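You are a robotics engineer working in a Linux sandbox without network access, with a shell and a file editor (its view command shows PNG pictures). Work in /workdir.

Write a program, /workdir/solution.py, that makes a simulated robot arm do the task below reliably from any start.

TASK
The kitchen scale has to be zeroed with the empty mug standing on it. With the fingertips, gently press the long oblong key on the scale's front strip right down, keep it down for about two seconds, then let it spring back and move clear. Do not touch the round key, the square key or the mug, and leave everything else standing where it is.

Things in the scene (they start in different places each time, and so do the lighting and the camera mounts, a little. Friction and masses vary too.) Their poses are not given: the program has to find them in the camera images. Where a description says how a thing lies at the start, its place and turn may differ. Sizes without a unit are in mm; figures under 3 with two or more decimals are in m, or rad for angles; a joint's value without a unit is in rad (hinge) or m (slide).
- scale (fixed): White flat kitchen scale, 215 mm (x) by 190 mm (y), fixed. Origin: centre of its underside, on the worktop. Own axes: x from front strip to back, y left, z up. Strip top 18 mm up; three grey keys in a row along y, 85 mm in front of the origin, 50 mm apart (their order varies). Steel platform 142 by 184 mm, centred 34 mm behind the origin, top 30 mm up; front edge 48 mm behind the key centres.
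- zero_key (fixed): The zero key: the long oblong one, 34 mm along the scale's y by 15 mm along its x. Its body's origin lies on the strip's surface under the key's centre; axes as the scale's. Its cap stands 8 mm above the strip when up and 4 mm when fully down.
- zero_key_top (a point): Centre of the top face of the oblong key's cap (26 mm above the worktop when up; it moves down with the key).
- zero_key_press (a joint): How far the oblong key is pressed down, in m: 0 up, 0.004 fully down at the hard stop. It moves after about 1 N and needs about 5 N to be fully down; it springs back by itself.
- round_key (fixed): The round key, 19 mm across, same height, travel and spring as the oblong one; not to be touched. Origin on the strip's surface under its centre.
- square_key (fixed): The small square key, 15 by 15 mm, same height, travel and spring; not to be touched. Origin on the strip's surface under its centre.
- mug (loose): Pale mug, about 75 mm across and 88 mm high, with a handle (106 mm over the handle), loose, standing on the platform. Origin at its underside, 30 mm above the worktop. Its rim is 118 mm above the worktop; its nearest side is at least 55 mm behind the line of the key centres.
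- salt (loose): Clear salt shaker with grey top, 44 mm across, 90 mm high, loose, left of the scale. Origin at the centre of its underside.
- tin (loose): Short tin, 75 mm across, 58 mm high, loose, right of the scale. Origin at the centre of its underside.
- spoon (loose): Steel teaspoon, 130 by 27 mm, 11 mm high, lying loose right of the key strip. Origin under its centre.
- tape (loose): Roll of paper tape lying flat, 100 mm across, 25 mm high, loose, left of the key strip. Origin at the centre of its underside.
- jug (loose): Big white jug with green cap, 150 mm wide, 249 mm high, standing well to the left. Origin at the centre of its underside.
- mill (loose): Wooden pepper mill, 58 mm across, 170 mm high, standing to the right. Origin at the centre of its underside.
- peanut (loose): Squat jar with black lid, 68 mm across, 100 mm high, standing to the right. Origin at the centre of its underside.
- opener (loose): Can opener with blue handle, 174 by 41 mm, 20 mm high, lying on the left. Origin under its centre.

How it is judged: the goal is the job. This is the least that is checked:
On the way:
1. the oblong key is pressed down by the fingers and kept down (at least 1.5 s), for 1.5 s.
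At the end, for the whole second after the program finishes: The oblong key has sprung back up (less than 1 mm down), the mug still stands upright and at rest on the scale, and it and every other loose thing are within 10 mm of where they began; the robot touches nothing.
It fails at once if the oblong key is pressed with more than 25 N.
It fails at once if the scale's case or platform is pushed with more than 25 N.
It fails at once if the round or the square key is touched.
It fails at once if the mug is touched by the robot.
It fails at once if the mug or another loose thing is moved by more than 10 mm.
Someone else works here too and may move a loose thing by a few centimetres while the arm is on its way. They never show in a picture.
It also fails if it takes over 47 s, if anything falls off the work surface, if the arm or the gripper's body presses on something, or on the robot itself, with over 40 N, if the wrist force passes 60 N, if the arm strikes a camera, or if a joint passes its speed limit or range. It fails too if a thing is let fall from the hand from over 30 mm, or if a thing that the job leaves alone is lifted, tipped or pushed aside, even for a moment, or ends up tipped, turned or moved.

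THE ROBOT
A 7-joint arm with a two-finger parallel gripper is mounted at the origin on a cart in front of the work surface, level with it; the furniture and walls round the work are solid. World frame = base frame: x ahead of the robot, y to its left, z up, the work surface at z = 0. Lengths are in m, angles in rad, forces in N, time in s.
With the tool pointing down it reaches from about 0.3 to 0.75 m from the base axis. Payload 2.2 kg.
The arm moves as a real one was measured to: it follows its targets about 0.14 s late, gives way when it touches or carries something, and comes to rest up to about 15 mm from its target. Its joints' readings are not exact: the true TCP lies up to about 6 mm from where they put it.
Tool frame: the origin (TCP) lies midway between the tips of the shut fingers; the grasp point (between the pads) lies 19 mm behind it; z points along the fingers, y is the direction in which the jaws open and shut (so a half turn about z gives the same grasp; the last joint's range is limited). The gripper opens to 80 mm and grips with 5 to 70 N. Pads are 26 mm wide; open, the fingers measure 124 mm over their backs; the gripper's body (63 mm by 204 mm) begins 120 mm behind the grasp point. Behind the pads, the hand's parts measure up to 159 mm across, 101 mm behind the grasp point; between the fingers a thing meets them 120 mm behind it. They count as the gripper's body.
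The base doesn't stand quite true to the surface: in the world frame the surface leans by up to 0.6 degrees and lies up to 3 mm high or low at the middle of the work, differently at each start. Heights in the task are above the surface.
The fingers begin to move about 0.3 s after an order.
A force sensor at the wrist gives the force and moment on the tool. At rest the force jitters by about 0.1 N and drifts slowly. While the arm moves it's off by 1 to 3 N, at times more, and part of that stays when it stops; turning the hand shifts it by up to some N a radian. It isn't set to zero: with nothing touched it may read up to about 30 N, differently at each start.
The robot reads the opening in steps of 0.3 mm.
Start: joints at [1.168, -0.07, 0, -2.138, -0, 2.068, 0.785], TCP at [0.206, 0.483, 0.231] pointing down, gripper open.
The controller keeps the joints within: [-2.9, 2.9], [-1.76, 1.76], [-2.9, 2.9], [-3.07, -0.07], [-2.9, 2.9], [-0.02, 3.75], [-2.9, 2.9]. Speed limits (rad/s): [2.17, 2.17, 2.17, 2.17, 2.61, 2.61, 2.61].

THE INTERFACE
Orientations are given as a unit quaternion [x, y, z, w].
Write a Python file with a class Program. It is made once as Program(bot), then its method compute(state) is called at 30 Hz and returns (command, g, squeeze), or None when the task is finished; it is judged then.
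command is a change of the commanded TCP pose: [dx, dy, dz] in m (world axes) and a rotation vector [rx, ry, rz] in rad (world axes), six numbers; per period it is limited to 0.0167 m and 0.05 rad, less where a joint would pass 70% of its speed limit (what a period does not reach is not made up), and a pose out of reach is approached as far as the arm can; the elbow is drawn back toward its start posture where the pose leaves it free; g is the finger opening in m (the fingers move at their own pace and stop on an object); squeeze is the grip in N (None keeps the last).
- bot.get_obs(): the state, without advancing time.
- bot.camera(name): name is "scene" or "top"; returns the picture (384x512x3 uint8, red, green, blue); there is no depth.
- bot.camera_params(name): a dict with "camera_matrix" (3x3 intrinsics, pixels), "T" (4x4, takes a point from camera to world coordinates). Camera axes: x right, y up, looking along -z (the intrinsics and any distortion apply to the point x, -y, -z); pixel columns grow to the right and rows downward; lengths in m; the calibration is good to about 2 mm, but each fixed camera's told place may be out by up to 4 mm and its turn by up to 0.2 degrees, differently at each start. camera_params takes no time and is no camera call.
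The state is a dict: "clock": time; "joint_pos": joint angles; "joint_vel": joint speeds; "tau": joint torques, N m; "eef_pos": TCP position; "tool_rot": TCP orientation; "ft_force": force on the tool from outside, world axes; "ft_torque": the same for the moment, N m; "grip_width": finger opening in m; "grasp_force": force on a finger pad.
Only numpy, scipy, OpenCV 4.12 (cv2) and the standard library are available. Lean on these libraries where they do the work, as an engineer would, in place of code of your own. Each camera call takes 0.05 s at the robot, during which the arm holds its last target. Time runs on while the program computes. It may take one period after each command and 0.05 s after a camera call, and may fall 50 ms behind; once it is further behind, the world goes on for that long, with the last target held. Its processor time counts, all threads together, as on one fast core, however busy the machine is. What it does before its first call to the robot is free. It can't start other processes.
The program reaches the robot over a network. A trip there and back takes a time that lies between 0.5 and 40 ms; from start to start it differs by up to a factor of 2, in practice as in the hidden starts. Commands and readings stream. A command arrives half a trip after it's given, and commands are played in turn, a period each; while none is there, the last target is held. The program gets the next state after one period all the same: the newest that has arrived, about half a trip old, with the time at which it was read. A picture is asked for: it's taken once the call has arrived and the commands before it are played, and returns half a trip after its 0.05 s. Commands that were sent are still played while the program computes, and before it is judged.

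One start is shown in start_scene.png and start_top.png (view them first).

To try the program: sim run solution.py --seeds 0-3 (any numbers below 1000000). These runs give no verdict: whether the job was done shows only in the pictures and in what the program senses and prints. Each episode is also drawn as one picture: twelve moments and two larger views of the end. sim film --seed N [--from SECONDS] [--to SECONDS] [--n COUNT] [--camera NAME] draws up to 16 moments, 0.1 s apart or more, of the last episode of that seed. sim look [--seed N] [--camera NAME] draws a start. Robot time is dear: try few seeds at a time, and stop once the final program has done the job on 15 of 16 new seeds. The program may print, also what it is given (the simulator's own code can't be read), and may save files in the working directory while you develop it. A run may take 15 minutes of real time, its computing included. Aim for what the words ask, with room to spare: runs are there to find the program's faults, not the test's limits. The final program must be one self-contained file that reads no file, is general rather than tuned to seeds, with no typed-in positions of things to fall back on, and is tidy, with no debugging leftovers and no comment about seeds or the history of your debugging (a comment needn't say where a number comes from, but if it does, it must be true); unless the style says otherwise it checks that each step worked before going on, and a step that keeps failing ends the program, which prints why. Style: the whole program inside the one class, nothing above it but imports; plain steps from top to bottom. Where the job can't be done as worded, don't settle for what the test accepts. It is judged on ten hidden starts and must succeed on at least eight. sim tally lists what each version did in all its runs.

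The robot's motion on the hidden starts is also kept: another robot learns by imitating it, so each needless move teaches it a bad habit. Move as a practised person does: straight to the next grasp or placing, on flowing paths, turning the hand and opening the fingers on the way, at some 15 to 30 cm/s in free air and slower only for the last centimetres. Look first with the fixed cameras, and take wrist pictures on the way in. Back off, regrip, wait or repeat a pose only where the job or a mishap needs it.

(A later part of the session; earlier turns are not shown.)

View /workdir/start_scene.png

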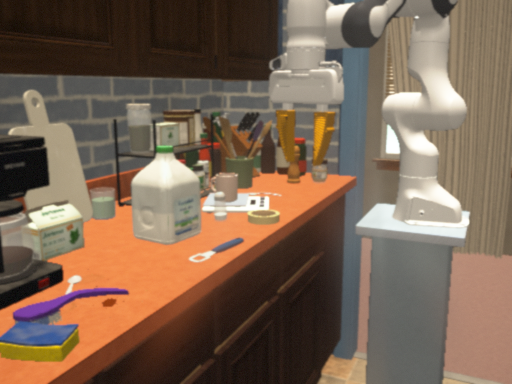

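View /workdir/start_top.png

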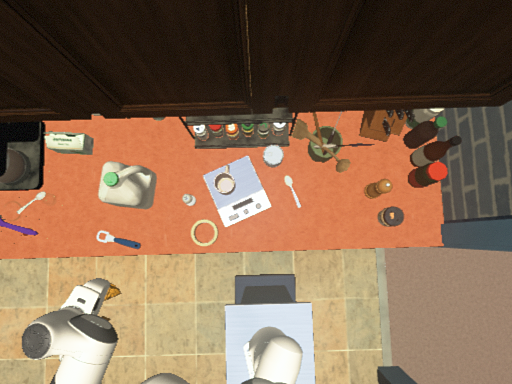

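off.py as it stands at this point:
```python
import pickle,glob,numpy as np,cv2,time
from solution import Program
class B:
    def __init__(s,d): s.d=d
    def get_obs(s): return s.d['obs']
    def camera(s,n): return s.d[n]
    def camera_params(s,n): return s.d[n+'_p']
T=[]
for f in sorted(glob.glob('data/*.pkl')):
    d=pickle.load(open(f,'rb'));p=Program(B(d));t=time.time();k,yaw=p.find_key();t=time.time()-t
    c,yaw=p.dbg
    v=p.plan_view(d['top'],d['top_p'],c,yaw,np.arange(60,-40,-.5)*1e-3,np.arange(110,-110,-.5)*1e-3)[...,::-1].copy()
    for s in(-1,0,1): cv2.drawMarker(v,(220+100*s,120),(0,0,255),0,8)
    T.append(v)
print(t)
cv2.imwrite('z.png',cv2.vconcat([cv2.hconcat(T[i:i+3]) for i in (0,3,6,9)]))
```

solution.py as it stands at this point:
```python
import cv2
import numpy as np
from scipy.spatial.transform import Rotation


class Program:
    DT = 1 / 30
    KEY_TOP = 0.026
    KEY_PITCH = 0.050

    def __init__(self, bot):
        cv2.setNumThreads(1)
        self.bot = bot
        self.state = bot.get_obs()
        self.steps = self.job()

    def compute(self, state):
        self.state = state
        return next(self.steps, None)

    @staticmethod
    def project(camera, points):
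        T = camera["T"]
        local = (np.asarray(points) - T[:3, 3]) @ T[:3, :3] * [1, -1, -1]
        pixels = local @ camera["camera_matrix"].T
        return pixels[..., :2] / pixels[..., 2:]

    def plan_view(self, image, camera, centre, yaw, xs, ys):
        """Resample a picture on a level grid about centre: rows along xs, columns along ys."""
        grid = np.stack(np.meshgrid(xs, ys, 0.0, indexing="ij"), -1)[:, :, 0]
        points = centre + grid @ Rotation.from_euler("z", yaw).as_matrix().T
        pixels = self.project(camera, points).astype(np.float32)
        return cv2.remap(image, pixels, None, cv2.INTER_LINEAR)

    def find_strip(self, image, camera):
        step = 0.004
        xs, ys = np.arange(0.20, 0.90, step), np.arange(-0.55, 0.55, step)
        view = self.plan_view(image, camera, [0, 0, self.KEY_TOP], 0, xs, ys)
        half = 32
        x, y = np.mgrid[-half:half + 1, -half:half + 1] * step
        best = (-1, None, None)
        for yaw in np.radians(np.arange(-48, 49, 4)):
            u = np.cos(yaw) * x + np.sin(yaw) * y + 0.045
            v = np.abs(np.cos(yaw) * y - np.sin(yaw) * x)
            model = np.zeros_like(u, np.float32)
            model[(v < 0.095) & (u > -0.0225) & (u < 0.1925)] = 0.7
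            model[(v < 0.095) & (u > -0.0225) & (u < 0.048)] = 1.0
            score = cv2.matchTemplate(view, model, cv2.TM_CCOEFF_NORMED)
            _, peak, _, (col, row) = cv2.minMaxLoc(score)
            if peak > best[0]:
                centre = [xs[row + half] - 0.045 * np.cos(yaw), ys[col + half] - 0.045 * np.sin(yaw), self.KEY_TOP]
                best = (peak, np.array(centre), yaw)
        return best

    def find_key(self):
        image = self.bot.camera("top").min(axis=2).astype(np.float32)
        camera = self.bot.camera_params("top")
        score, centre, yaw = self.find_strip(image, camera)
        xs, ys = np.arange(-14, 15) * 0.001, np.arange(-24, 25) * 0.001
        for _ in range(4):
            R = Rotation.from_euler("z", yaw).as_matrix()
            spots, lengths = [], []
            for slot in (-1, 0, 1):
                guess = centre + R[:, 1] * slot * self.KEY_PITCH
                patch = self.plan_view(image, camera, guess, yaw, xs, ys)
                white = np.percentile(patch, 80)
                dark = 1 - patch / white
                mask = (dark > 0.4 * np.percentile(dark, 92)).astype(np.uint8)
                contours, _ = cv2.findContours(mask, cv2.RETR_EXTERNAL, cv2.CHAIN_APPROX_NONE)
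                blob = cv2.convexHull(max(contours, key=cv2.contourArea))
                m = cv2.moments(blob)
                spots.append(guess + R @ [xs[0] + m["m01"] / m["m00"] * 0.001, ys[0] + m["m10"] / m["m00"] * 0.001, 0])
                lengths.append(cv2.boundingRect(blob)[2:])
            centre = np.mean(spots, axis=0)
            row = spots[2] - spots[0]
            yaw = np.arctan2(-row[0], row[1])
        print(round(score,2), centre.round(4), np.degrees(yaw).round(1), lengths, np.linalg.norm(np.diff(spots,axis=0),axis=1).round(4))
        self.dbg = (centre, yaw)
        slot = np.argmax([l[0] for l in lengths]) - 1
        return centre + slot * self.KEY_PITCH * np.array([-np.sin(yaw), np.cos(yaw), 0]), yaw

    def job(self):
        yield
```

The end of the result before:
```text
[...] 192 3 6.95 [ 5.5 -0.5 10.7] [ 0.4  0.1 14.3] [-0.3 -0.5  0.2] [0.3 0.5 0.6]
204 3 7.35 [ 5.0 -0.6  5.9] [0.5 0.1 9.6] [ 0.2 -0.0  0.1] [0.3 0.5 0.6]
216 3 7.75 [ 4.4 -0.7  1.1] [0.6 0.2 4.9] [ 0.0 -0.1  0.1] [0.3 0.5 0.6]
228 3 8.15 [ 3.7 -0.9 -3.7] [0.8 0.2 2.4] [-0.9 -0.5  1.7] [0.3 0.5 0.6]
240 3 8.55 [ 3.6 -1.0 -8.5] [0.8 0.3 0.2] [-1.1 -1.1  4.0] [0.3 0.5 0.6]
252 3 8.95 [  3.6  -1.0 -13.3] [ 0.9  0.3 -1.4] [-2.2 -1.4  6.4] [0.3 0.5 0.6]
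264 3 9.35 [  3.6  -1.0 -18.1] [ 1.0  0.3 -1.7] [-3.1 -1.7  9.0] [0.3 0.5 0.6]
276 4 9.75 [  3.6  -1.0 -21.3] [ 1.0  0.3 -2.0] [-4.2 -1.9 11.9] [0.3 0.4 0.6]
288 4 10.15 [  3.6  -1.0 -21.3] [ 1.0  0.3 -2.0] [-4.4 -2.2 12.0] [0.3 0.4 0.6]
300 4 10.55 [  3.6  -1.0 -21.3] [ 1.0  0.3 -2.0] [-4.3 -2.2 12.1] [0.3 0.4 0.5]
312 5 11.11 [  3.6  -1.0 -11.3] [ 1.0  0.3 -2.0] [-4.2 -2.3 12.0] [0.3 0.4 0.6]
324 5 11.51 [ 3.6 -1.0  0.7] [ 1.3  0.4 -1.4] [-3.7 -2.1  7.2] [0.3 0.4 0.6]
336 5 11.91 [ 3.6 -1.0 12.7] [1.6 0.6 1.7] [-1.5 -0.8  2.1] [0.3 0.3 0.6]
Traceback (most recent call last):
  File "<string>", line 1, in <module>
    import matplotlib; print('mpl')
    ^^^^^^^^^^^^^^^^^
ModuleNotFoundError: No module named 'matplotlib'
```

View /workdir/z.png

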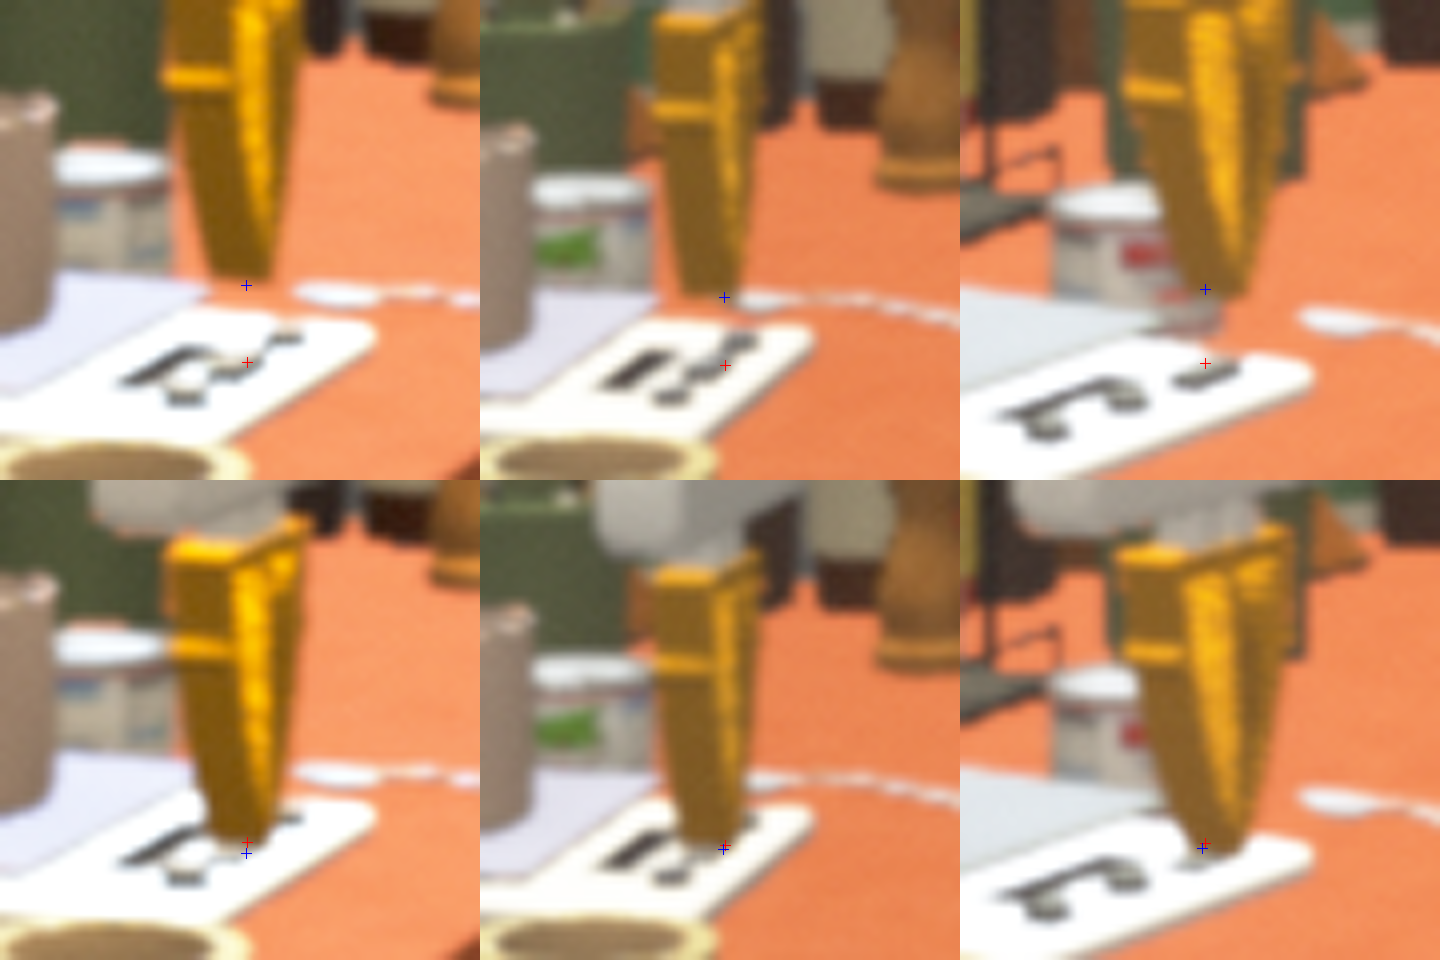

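```bash
cd /workdir; cat > solution.py <<'E'
import cv2
import numpy as np
from scipy.interpolate import BPoly
from scipy.spatial.transform import Rotation


class Program:
    """Zero the kitchen scale: find the oblong key, press it home, hold it, lift clear."""

    DT = 1 / 30
    UP = np.array([0.0, 0.0, 1.0])

    # The scale; lengths along its x are counted from the line of the key centres.
    KEY_TOP = 0.026
    KEY_PITCH = 0.050
    CASE_FRONT, PLATFORM_FRONT, CASE_BACK = -0.0225, 0.048, 0.1925
    CASE_HALF_WIDTH = 0.095

    CRUISE_SPEED = 0.28
    ACCELERATION = 0.5
    DESCENT_SPEED = 0.10
    TOUCH_SPEED = 0.025
    DESCENT_HEIGHT = 0.045   # above the key, where the travel runs into the descent
    FREE_HEIGHT = 0.012      # above this the fingertips cannot yet be touching
    FORCE_LIMIT = 15.0
    HOLD_TIME = 1.7          # the key is also down while the force builds up and fades
    SQUEEZE = 20.0

    def __init__(self, bot):
        cv2.setNumThreads(1)
        self.bot = bot
        self.state = bot.get_obs()
        self.force_zero = self.state["ft_force"][2]
        self.steps = self.job()

    def compute(self, state):
        self.state = state
        return next(self.steps, None)

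    # ---------------------------------------------------------------- the job

    def job(self):
        # 1. Find the oblong key in the top camera's picture.
        for _ in range(3):
            found = self.find_key()
            if found is not None:
                break
        else:
            print("Stopped: could not make out the oblong key on the scale.")
            return
        key, yaw = found
        backward = np.array([np.cos(yaw), np.sin(yaw), 0.0])

        # 2. Swing over it, shutting the fingers. The hand's long side is turned
        #    along the row of keys, which keeps it away from the mug.
        start = self.state["eef_pos"]
        above = key + self.DESCENT_HEIGHT * self.UP
        corner = np.array([key[0], key[1], start[2]])
        hand = Rotation.from_euler("xz", [np.pi, yaw])
        turn = (hand * Rotation.from_quat(self.state["tool_rot"]).inv()).as_rotvec()
        yield from self.glide([start, corner, above], turn, self.DESCENT_SPEED)
        if self.state["grip_width"] > 0.004:
            print("Stopped: the fingers did not shut.")
            return
        if np.linalg.norm((self.state["eef_pos"] - key)[:2]) > 0.04:
            print("Stopped: the hand did not arrive over the key.")
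            return

        # 3. Press it to its stop and keep it there. After a miss, try a little
        #    in front of or behind that spot, where there are no other keys.
        for shift in (0.0, -0.012, 0.012):
            fault = yield from self.press(key + shift * backward)
            if fault is None:
                fault = yield from self.hold()
            if fault is None:
                break
            print(f"Press failed: {fault}.")
            yield from self.glide([np.zeros(3), 0.05 * self.UP])

        # 4. Let the key spring back and move clear, up and away from the mug.
        yield from self.glide([np.zeros(3), 0.08 * self.UP, 0.12 * self.UP - 0.04 * backward])
        if fault is not None:
            print("Stopped: the key could not be pressed and held in three tries.")
        elif self.state["eef_pos"][2] < key[2] + 0.04:
            print("Stopped: the key was pressed, but the hand did not come clear.")
        else:
            print("Done: the oblong key was held at its stop and released.")

    # ---------------------------------------------------------------- seeing

    def find_key(self):
        """Return the oblong key's top centre and the scale's yaw, or None if in doubt."""
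        # The weakest colour channel is bright on white and grey, dark on the worktop.
        image = self.bot.camera("top").min(axis=2).astype(np.float32)
        camera = self.bot.camera_params("top")
        score, centre, yaw = self.find_scale(image, camera)
        if score < 0.6:
            return None

        slots = np.array([-1, 0, 1]) * self.KEY_PITCH
        for _ in range(3):
            along = np.array([-np.sin(yaw), np.cos(yaw), 0.0])
            keys = [self.measure_key(image, camera, centre + slot * along, yaw) for slot in slots]
            if None in keys:
                return None
            spots, lengths = map(np.array, zip(*keys))
            centre, row = spots.mean(axis=0), spots[2] - spots[0]
            yaw = np.arctan2(-row[0], row[1])

        fitted = centre + np.outer(slots, row / np.linalg.norm(row))
        _, second, longest = np.sort(lengths)
        if np.abs(spots - fitted).max() > 0.005 or longest - second < 0.007:
            return None
        return fitted[np.argmax(lengths)], yaw

    def find_scale(self, image, camera):
        """Match the scale's outline; return the score, the middle key's place and the yaw."""
        cell, half = 0.004, 32
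        lead = 0.045   # from the middle key back to the template's centre
        xs, ys = np.arange(0.15, 0.90, cell), np.arange(-0.60, 0.60, cell)
        view = self.plan_view(image, camera, self.KEY_TOP * self.UP, 0.0, xs, ys)
        x, y = np.mgrid[-half:half + 1, -half:half + 1] * cell
        matches = []
        for yaw in np.radians(np.arange(-60, 61, 4)):
            cos, sin = np.cos(yaw), np.sin(yaw)
            depth, side = cos * x + sin * y + lead, cos * y - sin * x
            case = (abs(side) < self.CASE_HALF_WIDTH) & (depth > self.CASE_FRONT) & (depth < self.CASE_BACK)
            template = case * np.where(depth < self.PLATFORM_FRONT, 1.0, 0.7)
            scores = cv2.matchTemplate(view, template.astype(np.float32), cv2.TM_CCOEFF_NORMED)
            _, score, _, (col, row) = cv2.minMaxLoc(scores)
            centre = np.array([xs[row + half] - lead * cos, ys[col + half] - lead * sin, self.KEY_TOP])
            matches.append((score, centre, yaw))
        return max(matches, key=lambda match: match[0])

    def measure_key(self, image, camera, guess, yaw):
        """Return the centre of the grey key near guess and its length along the row, or None."""
        cell = 0.001
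        xs, ys = np.arange(-14, 15) * cell, np.arange(-24, 25) * cell
        patch = self.plan_view(image, camera, guess, yaw, xs, ys)
        shade = np.percentile(patch, 80) - patch
        mask = (shade > 0.4 * np.percentile(shade, 92)).astype(np.uint8)
        # In strong light little more than the key's outline shows: join its pieces.
        _, labels = cv2.connectedComponents(cv2.dilate(mask, np.ones((5, 5), np.uint8)))
        sizes = np.bincount(labels[mask > 0], minlength=1)
        if sizes.max() < 40:
            return None
        hull = cv2.convexHull(cv2.findNonZero(mask * (labels == sizes.argmax())))
        moments = cv2.moments(hull)
        if moments["m00"] < 80:
            return None
        offset = [xs[0] + cell * moments["m01"] / moments["m00"],
                  ys[0] + cell * moments["m10"] / moments["m00"], 0.0]
        return guess + Rotation.from_euler("z", yaw).apply(offset), cell * cv2.boundingRect(hull)[2]

    @staticmethod
    def plan_view(image, camera, centre, yaw, xs, ys):
        """Resample a picture on a level grid about centre: rows along xs, columns along ys."""
        grid = np.stack(np.meshgrid(xs, ys, 0.0, indexing="ij"), axis=-1)[:, :, 0]
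        points = centre + grid @ Rotation.from_euler("z", yaw).as_matrix().T
        pose = camera["T"]
        rays = (points - pose[:3, 3]) @ pose[:3, :3] * [1, -1, -1] @ camera["camera_matrix"].T
        pixels = (rays[..., :2] / rays[..., 2:]).astype(np.float32)
        return cv2.remap(image, pixels, None, cv2.INTER_LINEAR)

    # ---------------------------------------------------------------- moving

    def command(self, move, turn=(0.0, 0.0, 0.0)):
        return np.r_[move, turn], 0.0, self.SQUEEZE

    def pressing_force(self):
        return self.state["ft_force"][2] - self.force_zero

    def glide(self, control_points, turn=(0.0, 0.0, 0.0), end_speed=0.0):
        """Move on from the present target along a Bezier curve's shape, turning on the way."""
        path = BPoly(np.array(control_points)[:, None], [0, 1])(np.linspace(0, 1, 400))
        pieces = np.linalg.norm(np.diff(path, axis=0), axis=1)
        distance = np.r_[0, np.cumsum(pieces)]
        speeding_up = np.sqrt(2 * self.ACCELERATION * distance)
        slowing_down = np.sqrt(end_speed ** 2 + 2 * self.ACCELERATION * (distance[-1] - distance))
        speed = np.minimum(self.CRUISE_SPEED, np.minimum(speeding_up, slowing_down))
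        times = np.r_[0, np.cumsum(2 * pieces / (speed[:-1] + speed[1:]))]
        ticks = np.linspace(0, times[-1], int(np.ceil(times[-1] / self.DT)) + 1)
        points = np.column_stack([np.interp(ticks, times, axis) for axis in path.T])
        turned = (1 - np.cos(np.pi * np.minimum(1, ticks / (0.9 * times[-1])))) / 2
        for move, share in zip(np.diff(points, axis=0), np.diff(turned)):
            yield self.command(move, share * np.asarray(turn))

    def press(self, spot):
        """Come down on spot until the key meets its stop. Return None, or what went wrong."""
        heights, readings = [], []

        def reading_above(rise):
            return np.interp(-heights[-1] - rise, -np.array(heights), readings)

        deadline = self.state["clock"] + 7.0
        while self.state["clock"] < deadline:
            offset = self.state["eef_pos"] - spot
            height = offset[2]
            # Keep the force met at each depth of the way down.
            if heights and height > max(heights[-1], self.FREE_HEIGHT):
                heights.clear()
                readings.clear()
            heights.append(min([height] + heights[-1:]))
            readings.append(self.state["ft_force"][2])
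            if height > self.FREE_HEIGHT:
                self.force_zero = np.median(readings[-7:])
            force = self.pressing_force()

            # The spring adds 1 N per mm; a much steeper rise is something solid.
            if force > 6.5 and readings[-1] - reading_above(0.001) > 2.8:
                sprung = reading_above(0.002) - reading_above(0.006) > 1.5
                return None if sprung else "the fingertips met something that does not give"
            if force > self.FORCE_LIMIT:
                return "the force rose without the key reaching a stop"
            if height < -0.020:
                return "the fingertips met nothing"

            if force > 2.0 and height < self.FREE_HEIGHT:
                # Touching: ease off as the force builds up.
                velocity = -np.clip(0.004 * (9.5 - force), 0.006, self.TOUCH_SPEED) * self.UP
            else:
                # Free: steer out the arm's sideways error, and come low only once it is small.
                speed = np.clip(2.0 * (height - 0.004), self.TOUCH_SPEED, self.DESCENT_SPEED)
                if height < 2 * self.FREE_HEIGHT:
                    speed *= np.clip((0.007 - np.linalg.norm(offset[:2])) / 0.003, 0, 1)
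                velocity = np.r_[-2.0 * offset[:2], -speed]
            yield self.command(velocity * self.DT)
        return "the fingertips did not get down in time"

    def hold(self):
        """Keep the key on its stop. Return None, or what went wrong."""
        bottom, wanted = self.state["eef_pos"][2], self.pressing_force()
        until = self.state["clock"] + self.HOLD_TIME
        while self.state["clock"] < until:
            force = self.pressing_force()
            if abs(self.state["eef_pos"][2] - bottom) > 0.0015 or force < wanted - 3.0:
                return "the fingertips did not stay on the key's stop"
            if force > self.FORCE_LIMIT:
                return "the force kept rising"
            yield self.command(-0.002 * max(0.0, wanted - force) * self.DT * self.UP)
        return None
E
cat > off.py <<'E'
import pickle,glob,numpy as np,cv2,time
from solution import Program
class B:
    def __init__(s,d): s.d=d
    def get_obs(s): return s.d['obs']
    def camera(s,n): return s.d[n]
    def camera_params(s,n): return s.d[n+'_p']
for f in sorted(glob.glob('data/*.pkl')):
    d=pickle.load(open(f,'rb'));k0,yaw=Program(B(d)).find_key();o=[]
    for g in (.5,.8,1.05,1.1,1.2,1.3):
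        e=dict(d,top=np.clip(d['top2']*g+np.random.randn(384,512,3)*2,0,255).astype(np.uint8));r=Program(B(e)).find_key()
        o.append(None if r is None else round(np.linalg.norm(r[0]-k0)*1e3,1).item())
    print(k0.round(4),np.degrees(yaw).round(1),o)
E
python3 off.py; python3 -c "
import cv2;print(cv2.imread('pics/look_2.png').shape)"
cat > mk.py <<'E'
# wraps solution.py with logging for development runs
import sys
s=open('solution.py').read().replace('class Program:','class Base:')
s+='''

import pickle, os
class Program(Base):
    ERR=%s
    def find_key(self):
        r=super().find_key(); self.found=r
        if r is not None:
            k,y=r; r=(k+Rotation.from_euler("z",y).apply(self.ERR),y)
        return r
    def hold(self):
        self.t_hold=self.state["clock"]
        self.pic=self.bot.camera("scene")
        return (yield from super().hold())
    def compute(self,state):
        if not hasattr(self,"log"): self.log=[]; self.pic=None; self.t_hold=None
        r=super().compute(state); self.log.append(dict(state,cmd=None if r is None else r[0],zero=self.force_zero))
        if r is None: pickle.dump(dict(log=self.log,found=self.found,pic=self.pic,th=self.t_hold,sp=self.bot.camera_params("scene")),open("log2/%%03d.pkl"%%len(os.listdir("log2")),"wb"))
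        return r
'''%(sys.argv[1] if len(sys.argv)>1 else '[0,0,0]')
open('dev.py','w').write(s)
E
mkdir -p log2; python3 mk.py; sim run dev.py --seeds 0-3
```

```text
[0.4779 0.0892 0.026 ] 0.2 [0.1, 0.0, 0.0, 0.0, 0.1, 0.1]
[0.4867 0.092  0.026 ] -10.3 [0.0, 0.0, 0.0, 0.2, 0.2, 0.2]
[ 0.4332 -0.1634  0.026 ] 0.6 [0.1, 0.1, 0.2, 0.4, 0.5, 1.6]
[ 0.4756 -0.0034  0.026 ] -18.5 [0.1, 0.1, 0.0, 0.2, 0.2, 0.0]
[0.4441 0.1992 0.026 ] 0.1 [0.1, 0.1, 0.1, 0.2, 0.4, 1.0]
[0.4536 0.0136 0.026 ] 21.7 [0.1, 0.0, 0.1, 0.4, 0.5, 0.9]
[0.4961 0.0682 0.026 ] 6.2 [0.0, 0.1, 0.1, 0.1, 0.4, 0.9]
[0.498 0.219 0.026] -8.5 [0.1, 0.1, 0.1, 0.2, 0.2, 0.3]
[0.4635 0.0953 0.026 ] 0.4 [0.1, 0.1, 0.1, 0.1, 0.3, None]
[0.4946 0.1876 0.026 ] -22.6 [0.1, 0.2, 0.1, 0.3, 0.5, 0.7]
[0.493  0.0548 0.026 ] -11.0 [0.2, 0.0, 0.0, 0.1, 0.3, 0.6]
[0.44   0.0182 0.026 ] -21.8 [0.2, 0.0, 0.1, 0.1, 0.1, 0.1]
(384, 512, 3)
seed 0: ran (7.98 s)
  peaks (forces smoothed over 0.04 s; joint_speed as a share of its limit): {'wrist_N': 15.87, 'joint_speed': 0.26}
  printed:
    Done: the oblong key was held at its stop and released.
seed 1: ran (8.09 s)
  peaks (forces smoothed over 0.04 s; joint_speed as a share of its limit): {'wrist_N': 15.02, 'joint_speed': 0.28}
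  printed:
    Done: the oblong key was held at its stop and released.
seed 2: ran (8.42 s)
  peaks (forces smoothed over 0.04 s; joint_speed as a share of its limit): {'wrist_N': 15.65, 'joint_speed': 0.28}
  printed:
    Done: the oblong key was held at its stop and released.
seed 3: ran (13.15 s)
  peaks (forces smoothed over 0.04 s; joint_speed as a share of its limit): {'wrist_N': 16.81, 'joint_speed': 0.35}
  printed:
    Press failed: the force kept rising.
    Done: the oblong key was held at its stop and released.
seed 0 drawn, picture: /workdir/pics/film_19_0.png
seed 1 drawn, picture: /workdir/pics/film_19_1.png
seed 2 drawn, picture: /workdir/pics/film_19_2.png
seed 3 drawn, picture: /workdir/pics/film_19_3.png
4 run
```

```bash
cd /workdir; cat > tr.py <<'E'
import pickle,sys,numpy as np
np.set_printoptions(precision=1,suppress=True,linewidth=200,floatmode='fixed')
for n in sys.argv[1:]:
    d=pickle.load(open('log2/%03d.pkl'%int(n),'rb'));k=d['found'][0];L=d['log'];print(n,d['th'])
    for i,l in enumerate(L[:260]):
        h=l['eef_pos'][2]-k[2]
        if i%(2 if h<.005 else 4)==0 and h<.12: print('%.2f'%l['clock'],(l['eef_pos']-k)*1e3,l['ft_force']-L[0]['ft_force'],'%.1f'%(l['ft_force'][2]-l['zero']),None if l['cmd'] is None else l['cmd'][:3]*3e4)
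E
python3 tr.py 0 3
```

```text
0 4.0
2.33 [-8.6  8.4 94.5] [ 0.2 -0.8  0.4] 0.4 [   7.7  -11.2 -138.8]
2.47 [-2.8 -0.4 67.3] [-0.1 -0.9 -0.5] -0.1 [   5.6    0.8 -100.0]
2.60 [-1.0 -2.5 46.3] [-0.6  0.2 -0.5] 0.0 [  2.0   5.0 -84.6]
2.73 [-0.3 -0.9 32.2] [-0.8  0.1 -0.1] 0.0 [  0.6   1.8 -56.4]
2.87 [ 0.2  0.5 22.4] [-0.4  0.5 -0.1] -0.1 [ -0.3  -1.0 -36.8]
3.00 [ 0.4  0.7 15.5] [-0.8  0.0 -0.1] -0.1 [ -0.9  -1.4 -25.0]
3.13 [ 0.6  0.2 10.9] [-0.7  0.3  0.3] 0.2 [ -1.3  -0.5 -25.0]
3.27 [ 0.8 -0.1  7.8] [-0.4  0.2 -0.1] -0.1 [ -1.6   0.2 -25.0]
3.40 [ 0.8 -0.1  5.0] [-0.5  0.0  0.4] 0.4 [ -1.6   0.2 -25.0]
3.47 [ 0.7 -0.1  3.5] [-0.3  0.2  0.3] 0.3 [ -1.4   0.1 -25.0]
3.53 [ 0.6 -0.0  1.9] [-0.6  0.4 -0.1] -0.2 [ -1.2   0.0 -25.0]
3.60 [0.5 0.1 0.3] [-0.4  0.1  1.0] 0.9 [ -1.1  -0.1 -25.0]
3.67 [ 0.6  0.1 -0.8] [-1.2 -0.0  2.3] 2.2 [ -0.0  -0.0 -25.0]
3.73 [ 0.6  0.1 -1.6] [-1.3 -0.1  2.9] 2.8 [ -0.0  -0.0 -25.0]
3.80 [ 0.6  0.1 -2.1] [-1.4 -0.0  3.3] 3.3 [ -0.0  -0.0 -24.8]
3.87 [ 0.6  0.1 -2.7] [-1.8 -0.1  3.8] 3.8 [ -0.0  -0.0 -22.9]
3.93 [ 0.6  0.1 -3.3] [-2.0 -0.2  4.7] 4.6 [ -0.0  -0.0 -19.5]
4.00 [ 0.7  0.2 -3.9] [-2.8 -0.5  7.5] 7.5 [-0.0 -0.0 -0.0]
4.16 [ 0.7  0.2 -4.1] [-3.5 -0.7  9.5] 9.4 [-0.0 -0.0 -0.0]
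4.22 [ 0.7  0.2 -4.1] [-3.5 -0.9  9.6] 9.5 [-0.0 -0.0 -0.0]
4.29 [ 0.7  0.2 -4.2] [-3.7 -0.9  9.9] 9.8 [-0.0 -0.0 -0.0]
4.36 [ 0.7  0.2 -4.2] [-3.8 -0.9 10.3] 10.2 [-0.0 -0.0 -0.0]
4.42 [ 0.7  0.2 -4.3] [-3.9 -1.3 10.8] 10.7 [-0.0 -0.0 -0.0]
4.49 [ 0.7  0.2 -4.3] [-4.1 -1.1 11.0] 11.0 [-0.0 -0.0 -0.0]
4.56 [ 0.7  0.3 -4.3] [-4.2 -1.2 11.4] 11.4 [-0.0 -0.0 -0.0]
4.62 [ 0.7  0.3 -4.4] [-4.2 -1.5 11.8] 11.8 [-0.0 -0.0 -0.0]
4.69 [ 0.7  0.3 -4.4] [-4.4 -1.5 12.3] 12.2 [-0.0 -0.0 -0.0]
4.76 [ 0.7  0.3 -4.5] [-4.3 -1.6 12.7] 12.6 [-0.0 -0.0 -0.0]
4.83 [ 0.7  0.3 -4.5] [-4.5 -1.4 13.1] 13.0 [-0.0 -0.0 -0.0]
4.89 [ 0.7  0.3 -4.5] [-4.6 -1.5 13.5] 13.4 [-0.0 -0.0 -0.0]
4.96 [ 0.7  0.3 -4.6] [-4.9 -1.8 13.8] 13.7 [-0.0 -0.0 -0.0]
5.03 [ 0.7  0.3 -4.6] [-4.8 -1.9 14.2] 14.1 [-0.0 -0.0 -0.0]
5.09 [ 0.7  0.3 -4.6] [-4.9 -1.9 14.5] 14.5 [-0.0 -0.0 -0.0]
5.16 [ 0.7  0.4 -4.6] [-4.8 -2.0 14.3] 14.3 [-0.0 -0.0 -0.0]
5.22 [ 0.7  0.4 -4.6] [-4.8 -1.9 14.5] 14.4 [-0.0 -0.0 -0.0]
5.29 [ 0.7  0.4 -4.6] [-4.9 -1.9 14.5] 14.4 [-0.0 -0.0 -0.0]
5.36 [ 0.7  0.4 -4.6] [-4.8 -1.9 14.4] 14.4 [-0.0 -0.0 -0.0]
5.42 [ 0.7  0.4 -4.6] [-4.8 -2.1 14.4] 14.3 [-0.0 -0.0 -0.0]
5.49 [ 0.7  0.4 -4.6] [-4.7 -2.1 14.4] 14.3 [-0.0 -0.0 -0.0]
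5.56 [ 0.7  0.4 -4.6] [-4.6 -2.2 14.5] 14.5 [-0.0 -0.0 -0.0]
5.62 [ 0.7  0.4 -4.6] [-4.8 -2.1 14.5] 14.4 [-0.0 -0.0 -0.0]
5.69 [ 0.7  0.4 -4.6] [-4.9 -2.3 14.5] 14.5 [-0.0 -0.0 -0.0]
5.76 [ 0.7  0.4 -4.6] [-4.9 -2.2 14.5] 14.4 [-0.1 -0.0 22.8]
5.83 [ 0.7  0.4 -4.6] [-4.8 -2.5 14.5] 14.4 [-0.6 -0.0 56.7]
5.89 [ 0.8  0.5 -4.5] [-5.1 -2.3 13.2] 13.2 [-2.4 -0.0 89.2]
5.96 [ 0.9  0.5 -4.3] [-5.3 -2.2 11.1] 11.0 [ -6.2  -0.0 121.5]
6.03 [ 0.9  0.5 -3.9] [-3.9 -2.0  7.3] 7.2 [-13.3  -0.0 153.5]
6.09 [ 0.8  0.5 -3.1] [-2.1 -1.4  4.1] 4.0 [-24.9  -0.1 184.8]
6.16 [ 0.7  0.5 -0.9] [-0.7 -1.1  1.3] 1.2 [-43.1  -0.2 214.6]
6.22 [0.3 0.9 3.6] [-0.4  0.4 -0.9] -0.9 [-69.4  -0.3 237.3]
6.29 [-1.0  2.1 10.7] [-0.0  0.1 -1.5] -1.5 [-82.2  -0.3 202.9]
6.42 [-5.1  4.8 34.8] [ 0.4  0.9 -0.6] -0.6 [-83.7  -0.3 129.3]
6.56 [-10.2   6.9  65.6] [-0.0  0.8  0.8] 0.7 [-58.3  -0.2  67.5]
6.69 [-18.7   7.7  88.9] [-0.9 -0.4  1.7] 1.6 [-17.0  -0.1  17.2]
3 9.0833
2.87 [-22.1  49.4 119.9] [ 0.3 -0.9 -0.1] -0.1 [  38.9 -110.8 -188.3]
3.00 [-13.1  25.7  97.7] [-0.3 -1.3 -0.4] -0.4 [  10.9  -30.9 -152.9]
3.13 [-8.0 10.8 72.4] [-0.2 -1.1 -0.5] 0.0 [  16.1  -21.6 -100.0]
3.27 [-6.6  4.4 50.1] [ 0.0 -0.6 -1.0] -0.2 [ 13.1  -8.9 -92.2]
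3.40 [-4.9  3.2 34.4] [-0.3 -0.6 -0.7] 0.2 [  9.8  -6.3 -60.8]
3.53 [-3.1  2.4 23.7] [-0.1 -0.1 -0.5] 0.1 [  6.3  -4.7 -39.3]
3.67 [-1.9  1.1 16.4] [-0.2 -0.4 -0.4] 0.1 [  3.8  -2.1 -25.0]
3.80 [-1.1 -0.1 11.7] [ 0.1 -0.0 -0.4] -0.0 [  2.3   0.2 -25.0]
3.93 [-0.5 -0.7  8.5] [ 0.2 -0.1 -0.2] 0.2 [  1.0   1.3 -25.0]
4.07 [-0.1 -0.7  5.7] [-0.0 -0.4 -0.1] 0.3 [  0.2   1.3 -25.0]
4.13 [-0.0 -0.6  4.2] [-0.0 -0.4 -0.2] 0.2 [  0.0   1.2 -25.0]
4.20 [ 0.1 -0.5  2.7] [ 0.3 -0.2 -0.1] 0.3 [ -0.1   1.0 -25.0]
4.27 [ 0.1 -0.4  1.1] [ 0.4 -0.1 -0.3] 0.1 [ -0.3   0.8 -25.0]
4.33 [ 0.2 -0.3 -0.5] [-0.6 -0.7 -0.5] -0.1 [ -0.4   0.7 -25.0]
4.40 [ 0.2 -0.3 -2.2] [-0.2 -0.5  0.0] 0.4 [ -0.4   0.6 -25.0]
4.47 [ 0.2 -0.3 -3.8] [-0.4 -0.2  1.1] 1.5 [ -0.4   0.6 -25.0]
4.53 [ 0.3 -0.3 -5.1] [-1.1 -0.3  2.0] 2.4 [ -0.0  -0.0 -25.0]
4.60 [ 0.3 -0.3 -6.0] [-1.0 -0.3  3.1] 3.5 [ -0.0  -0.0 -23.9]
4.67 [ 0.4 -0.3 -6.6] [-1.4  0.1  3.5] 3.9 [ -0.0  -0.0 -22.6]
4.73 [ 0.4 -0.3 -7.1] [-1.8  0.2  3.9] 4.3 [ -0.0  -0.0 -20.7]
4.80 [ 0.4 -0.3 -7.6] [-1.9  0.2  4.3] 4.7 [ -0.0  -0.0 -19.3]
4.87 [ 0.5 -0.3 -8.2] [-2.7  0.6  7.3] 7.7 [-0.0 -0.0 -0.0]
5.02 [ 0.5 -0.3 -8.5] [-3.6  0.8  9.3] 9.7 [-0.0 -0.0 -0.0]
5.08 [ 0.6 -0.2 -8.5] [-3.7  0.3  9.6] 10.0 [-0.0 -0.0 -0.0]
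5.15 [ 0.6 -0.3 -8.5] [-3.9  0.5  9.9] 10.3 [-0.0 -0.0 -0.0]
5.22 [ 0.6 -0.2 -8.6] [-4.3  0.6 10.3] 10.7 [-0.0 -0.0 -0.0]
5.28 [ 0.6 -0.2 -8.6] [-4.3  0.6 10.6] 11.0 [-0.0 -0.0 -0.0]
5.35 [ 0.7 -0.2 -8.7] [-4.4  0.7 11.2] 11.6 [-0.0 -0.0 -0.0]
5.42 [ 0.7 -0.2 -8.7] [-4.9  0.6 11.7] 12.1 [-0.0 -0.0 -0.0]
5.48 [ 0.7 -0.2 -8.8] [-5.0  0.5 12.2] 12.6 [-0.0 -0.0 -0.0]
5.55 [ 0.7 -0.2 -8.8] [-5.1  0.5 12.5] 12.9 [-0.0 -0.0 -0.0]
5.62 [ 0.7 -0.2 -8.8] [-5.3  0.7 12.8] 13.2 [-0.0 -0.0 -0.0]
5.68 [ 0.8 -0.2 -8.9] [-5.6  0.7 13.3] 13.7 [-0.0 -0.0 -0.0]
5.75 [ 0.8 -0.2 -8.9] [-5.6  0.7 13.9] 14.3 [-0.0 -0.0 -0.0]
5.82 [ 0.8 -0.2 -8.9] [-5.7  0.7 14.2] 14.6 [-0.0 -0.0 -0.0]
5.88 [ 0.8 -0.2 -9.0] [-6.1  0.9 14.4] 14.8 [-0.0 -0.0 -0.0]
5.95 [ 0.8 -0.2 -9.0] [-6.2  0.7 14.8] 15.2 [0.0 0.0 8.4]
6.02 [ 0.8 -0.2 -9.0] [-6.5  0.9 14.9] 15.3 [ 0.0  0.0 41.5]
6.08 [ 0.9 -0.2 -9.0] [-6.8  0.8 14.7] 15.1 [ 0.0  0.0 74.8]
6.15 [ 0.9 -0.2 -8.8] [-6.5  0.8 12.9] 13.3 [  0.0   0.0 108.0]
6.22 [ 0.8 -0.2 -8.4] [-5.2  0.4  8.6] 9.0 [  0.0   0.0 141.3]
6.28 [ 0.9 -0.2 -7.7] [-3.0  0.1  4.1] 4.5 [  0.0   0.0 141.3]
6.35 [ 1.2 -0.3 -6.0] [-2.7  0.5  1.6] 2.0 [  0.0   0.0 108.0]
6.42 [ 2.3 -0.5 -2.4] [-0.2 -0.1 -1.2] -0.8 [ 0.0  0.0 74.8]
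6.48 [ 4.8 -0.8  3.0] [-0.1 -0.4 -0.5] -0.1 [ 0.0  0.0 41.5]
6.55 [ 7.0 -1.0  9.1] [-0.1 -0.2 -0.6] -0.2 [0.0 0.0 8.4]
6.68 [ 9.4 -1.1 19.8] [-0.5  0.2 -0.1] 0.0 [-42.8   1.9  -0.0]
6.82 [ 9.1 -2.0 24.8] [ 0.0 -0.4  0.0] 0.0 [-42.1   3.7 -41.5]
6.95 [ 5.4 -2.9 24.0] [ 0.1 -0.3 -0.3] -0.0 [-34.8   5.5  -0.0]
7.08 [-1.7 -2.1 19.4] [ 0.2 -0.5 -0.4] -0.2 [-20.6   3.9  -0.0]
7.22 [-7.0 -1.1 16.1] [ 0.2 -0.3 -1.0] -0.4 [-10.1   2.0 -15.6]
7.35 [-9.7 -0.3 15.4] [-0.3 -0.4 -0.5] 0.1 [ -4.7   0.4 -25.0]
7.48 [-10.9   0.1  14.6] [ 0.0 -0.5 -0.7] -0.2 [ -2.3  -0.5 -25.0]
7.62 [-12.1   0.5  13.0] [ 0.1 -0.4 -0.3] 0.0 [  0.2  -1.3 -25.0]
7.75 [-13.2   0.9  11.6] [-0.0 -0.3 -0.3] 0.1 [  2.4  -2.0 -25.0]
7.88 [-14.0   1.1  10.4] [ 0.1 -0.4 -0.2] 0.2 [  4.1  -2.5 -25.0]
8.02 [-14.5   1.3   9.4] [-0.1 -0.4 -0.1] 0.3 [  5.1  -2.8 -25.0]
8.15 [-14.6   1.2   7.9] [-0.1 -0.4 -0.3] 0.1 [  5.3  -2.6 -25.0]
8.28 [-14.4   0.8   5.1] [-0.0 -0.1 -0.1] 0.3 [  4.8  -1.9 -25.0]
8.35 [-14.4   0.7   3.3] [ 0.2 -0.4 -0.1] 0.3 [  4.8  -1.6 -25.0]
8.42 [-14.4   0.6   1.4] [-0.1 -0.7 -0.5] -0.1 [  4.8  -1.3 -25.0]
8.48 [-14.5   0.5  -0.5] [-0.1 -0.2 -0.3] 0.1 [  4.9  -1.2 -25.0]
8.55 [-14.5   0.4  -2.4] [ 0.1 -0.4 -0.6] -0.2 [  5.0  -1.0 -25.0]
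8.62 [-14.5   0.3  -4.2] [-0.3 -0.0  0.5] 0.9 [  5.0  -0.9 -25.0]
8.68 [-14.3   0.3  -5.6] [-0.6  0.1  1.8] 2.2 [ -0.0  -0.0 -25.0]
8.75 [-14.2   0.3  -6.5] [-1.1  0.2  2.5] 2.9 [ -0.0  -0.0 -25.0]
```

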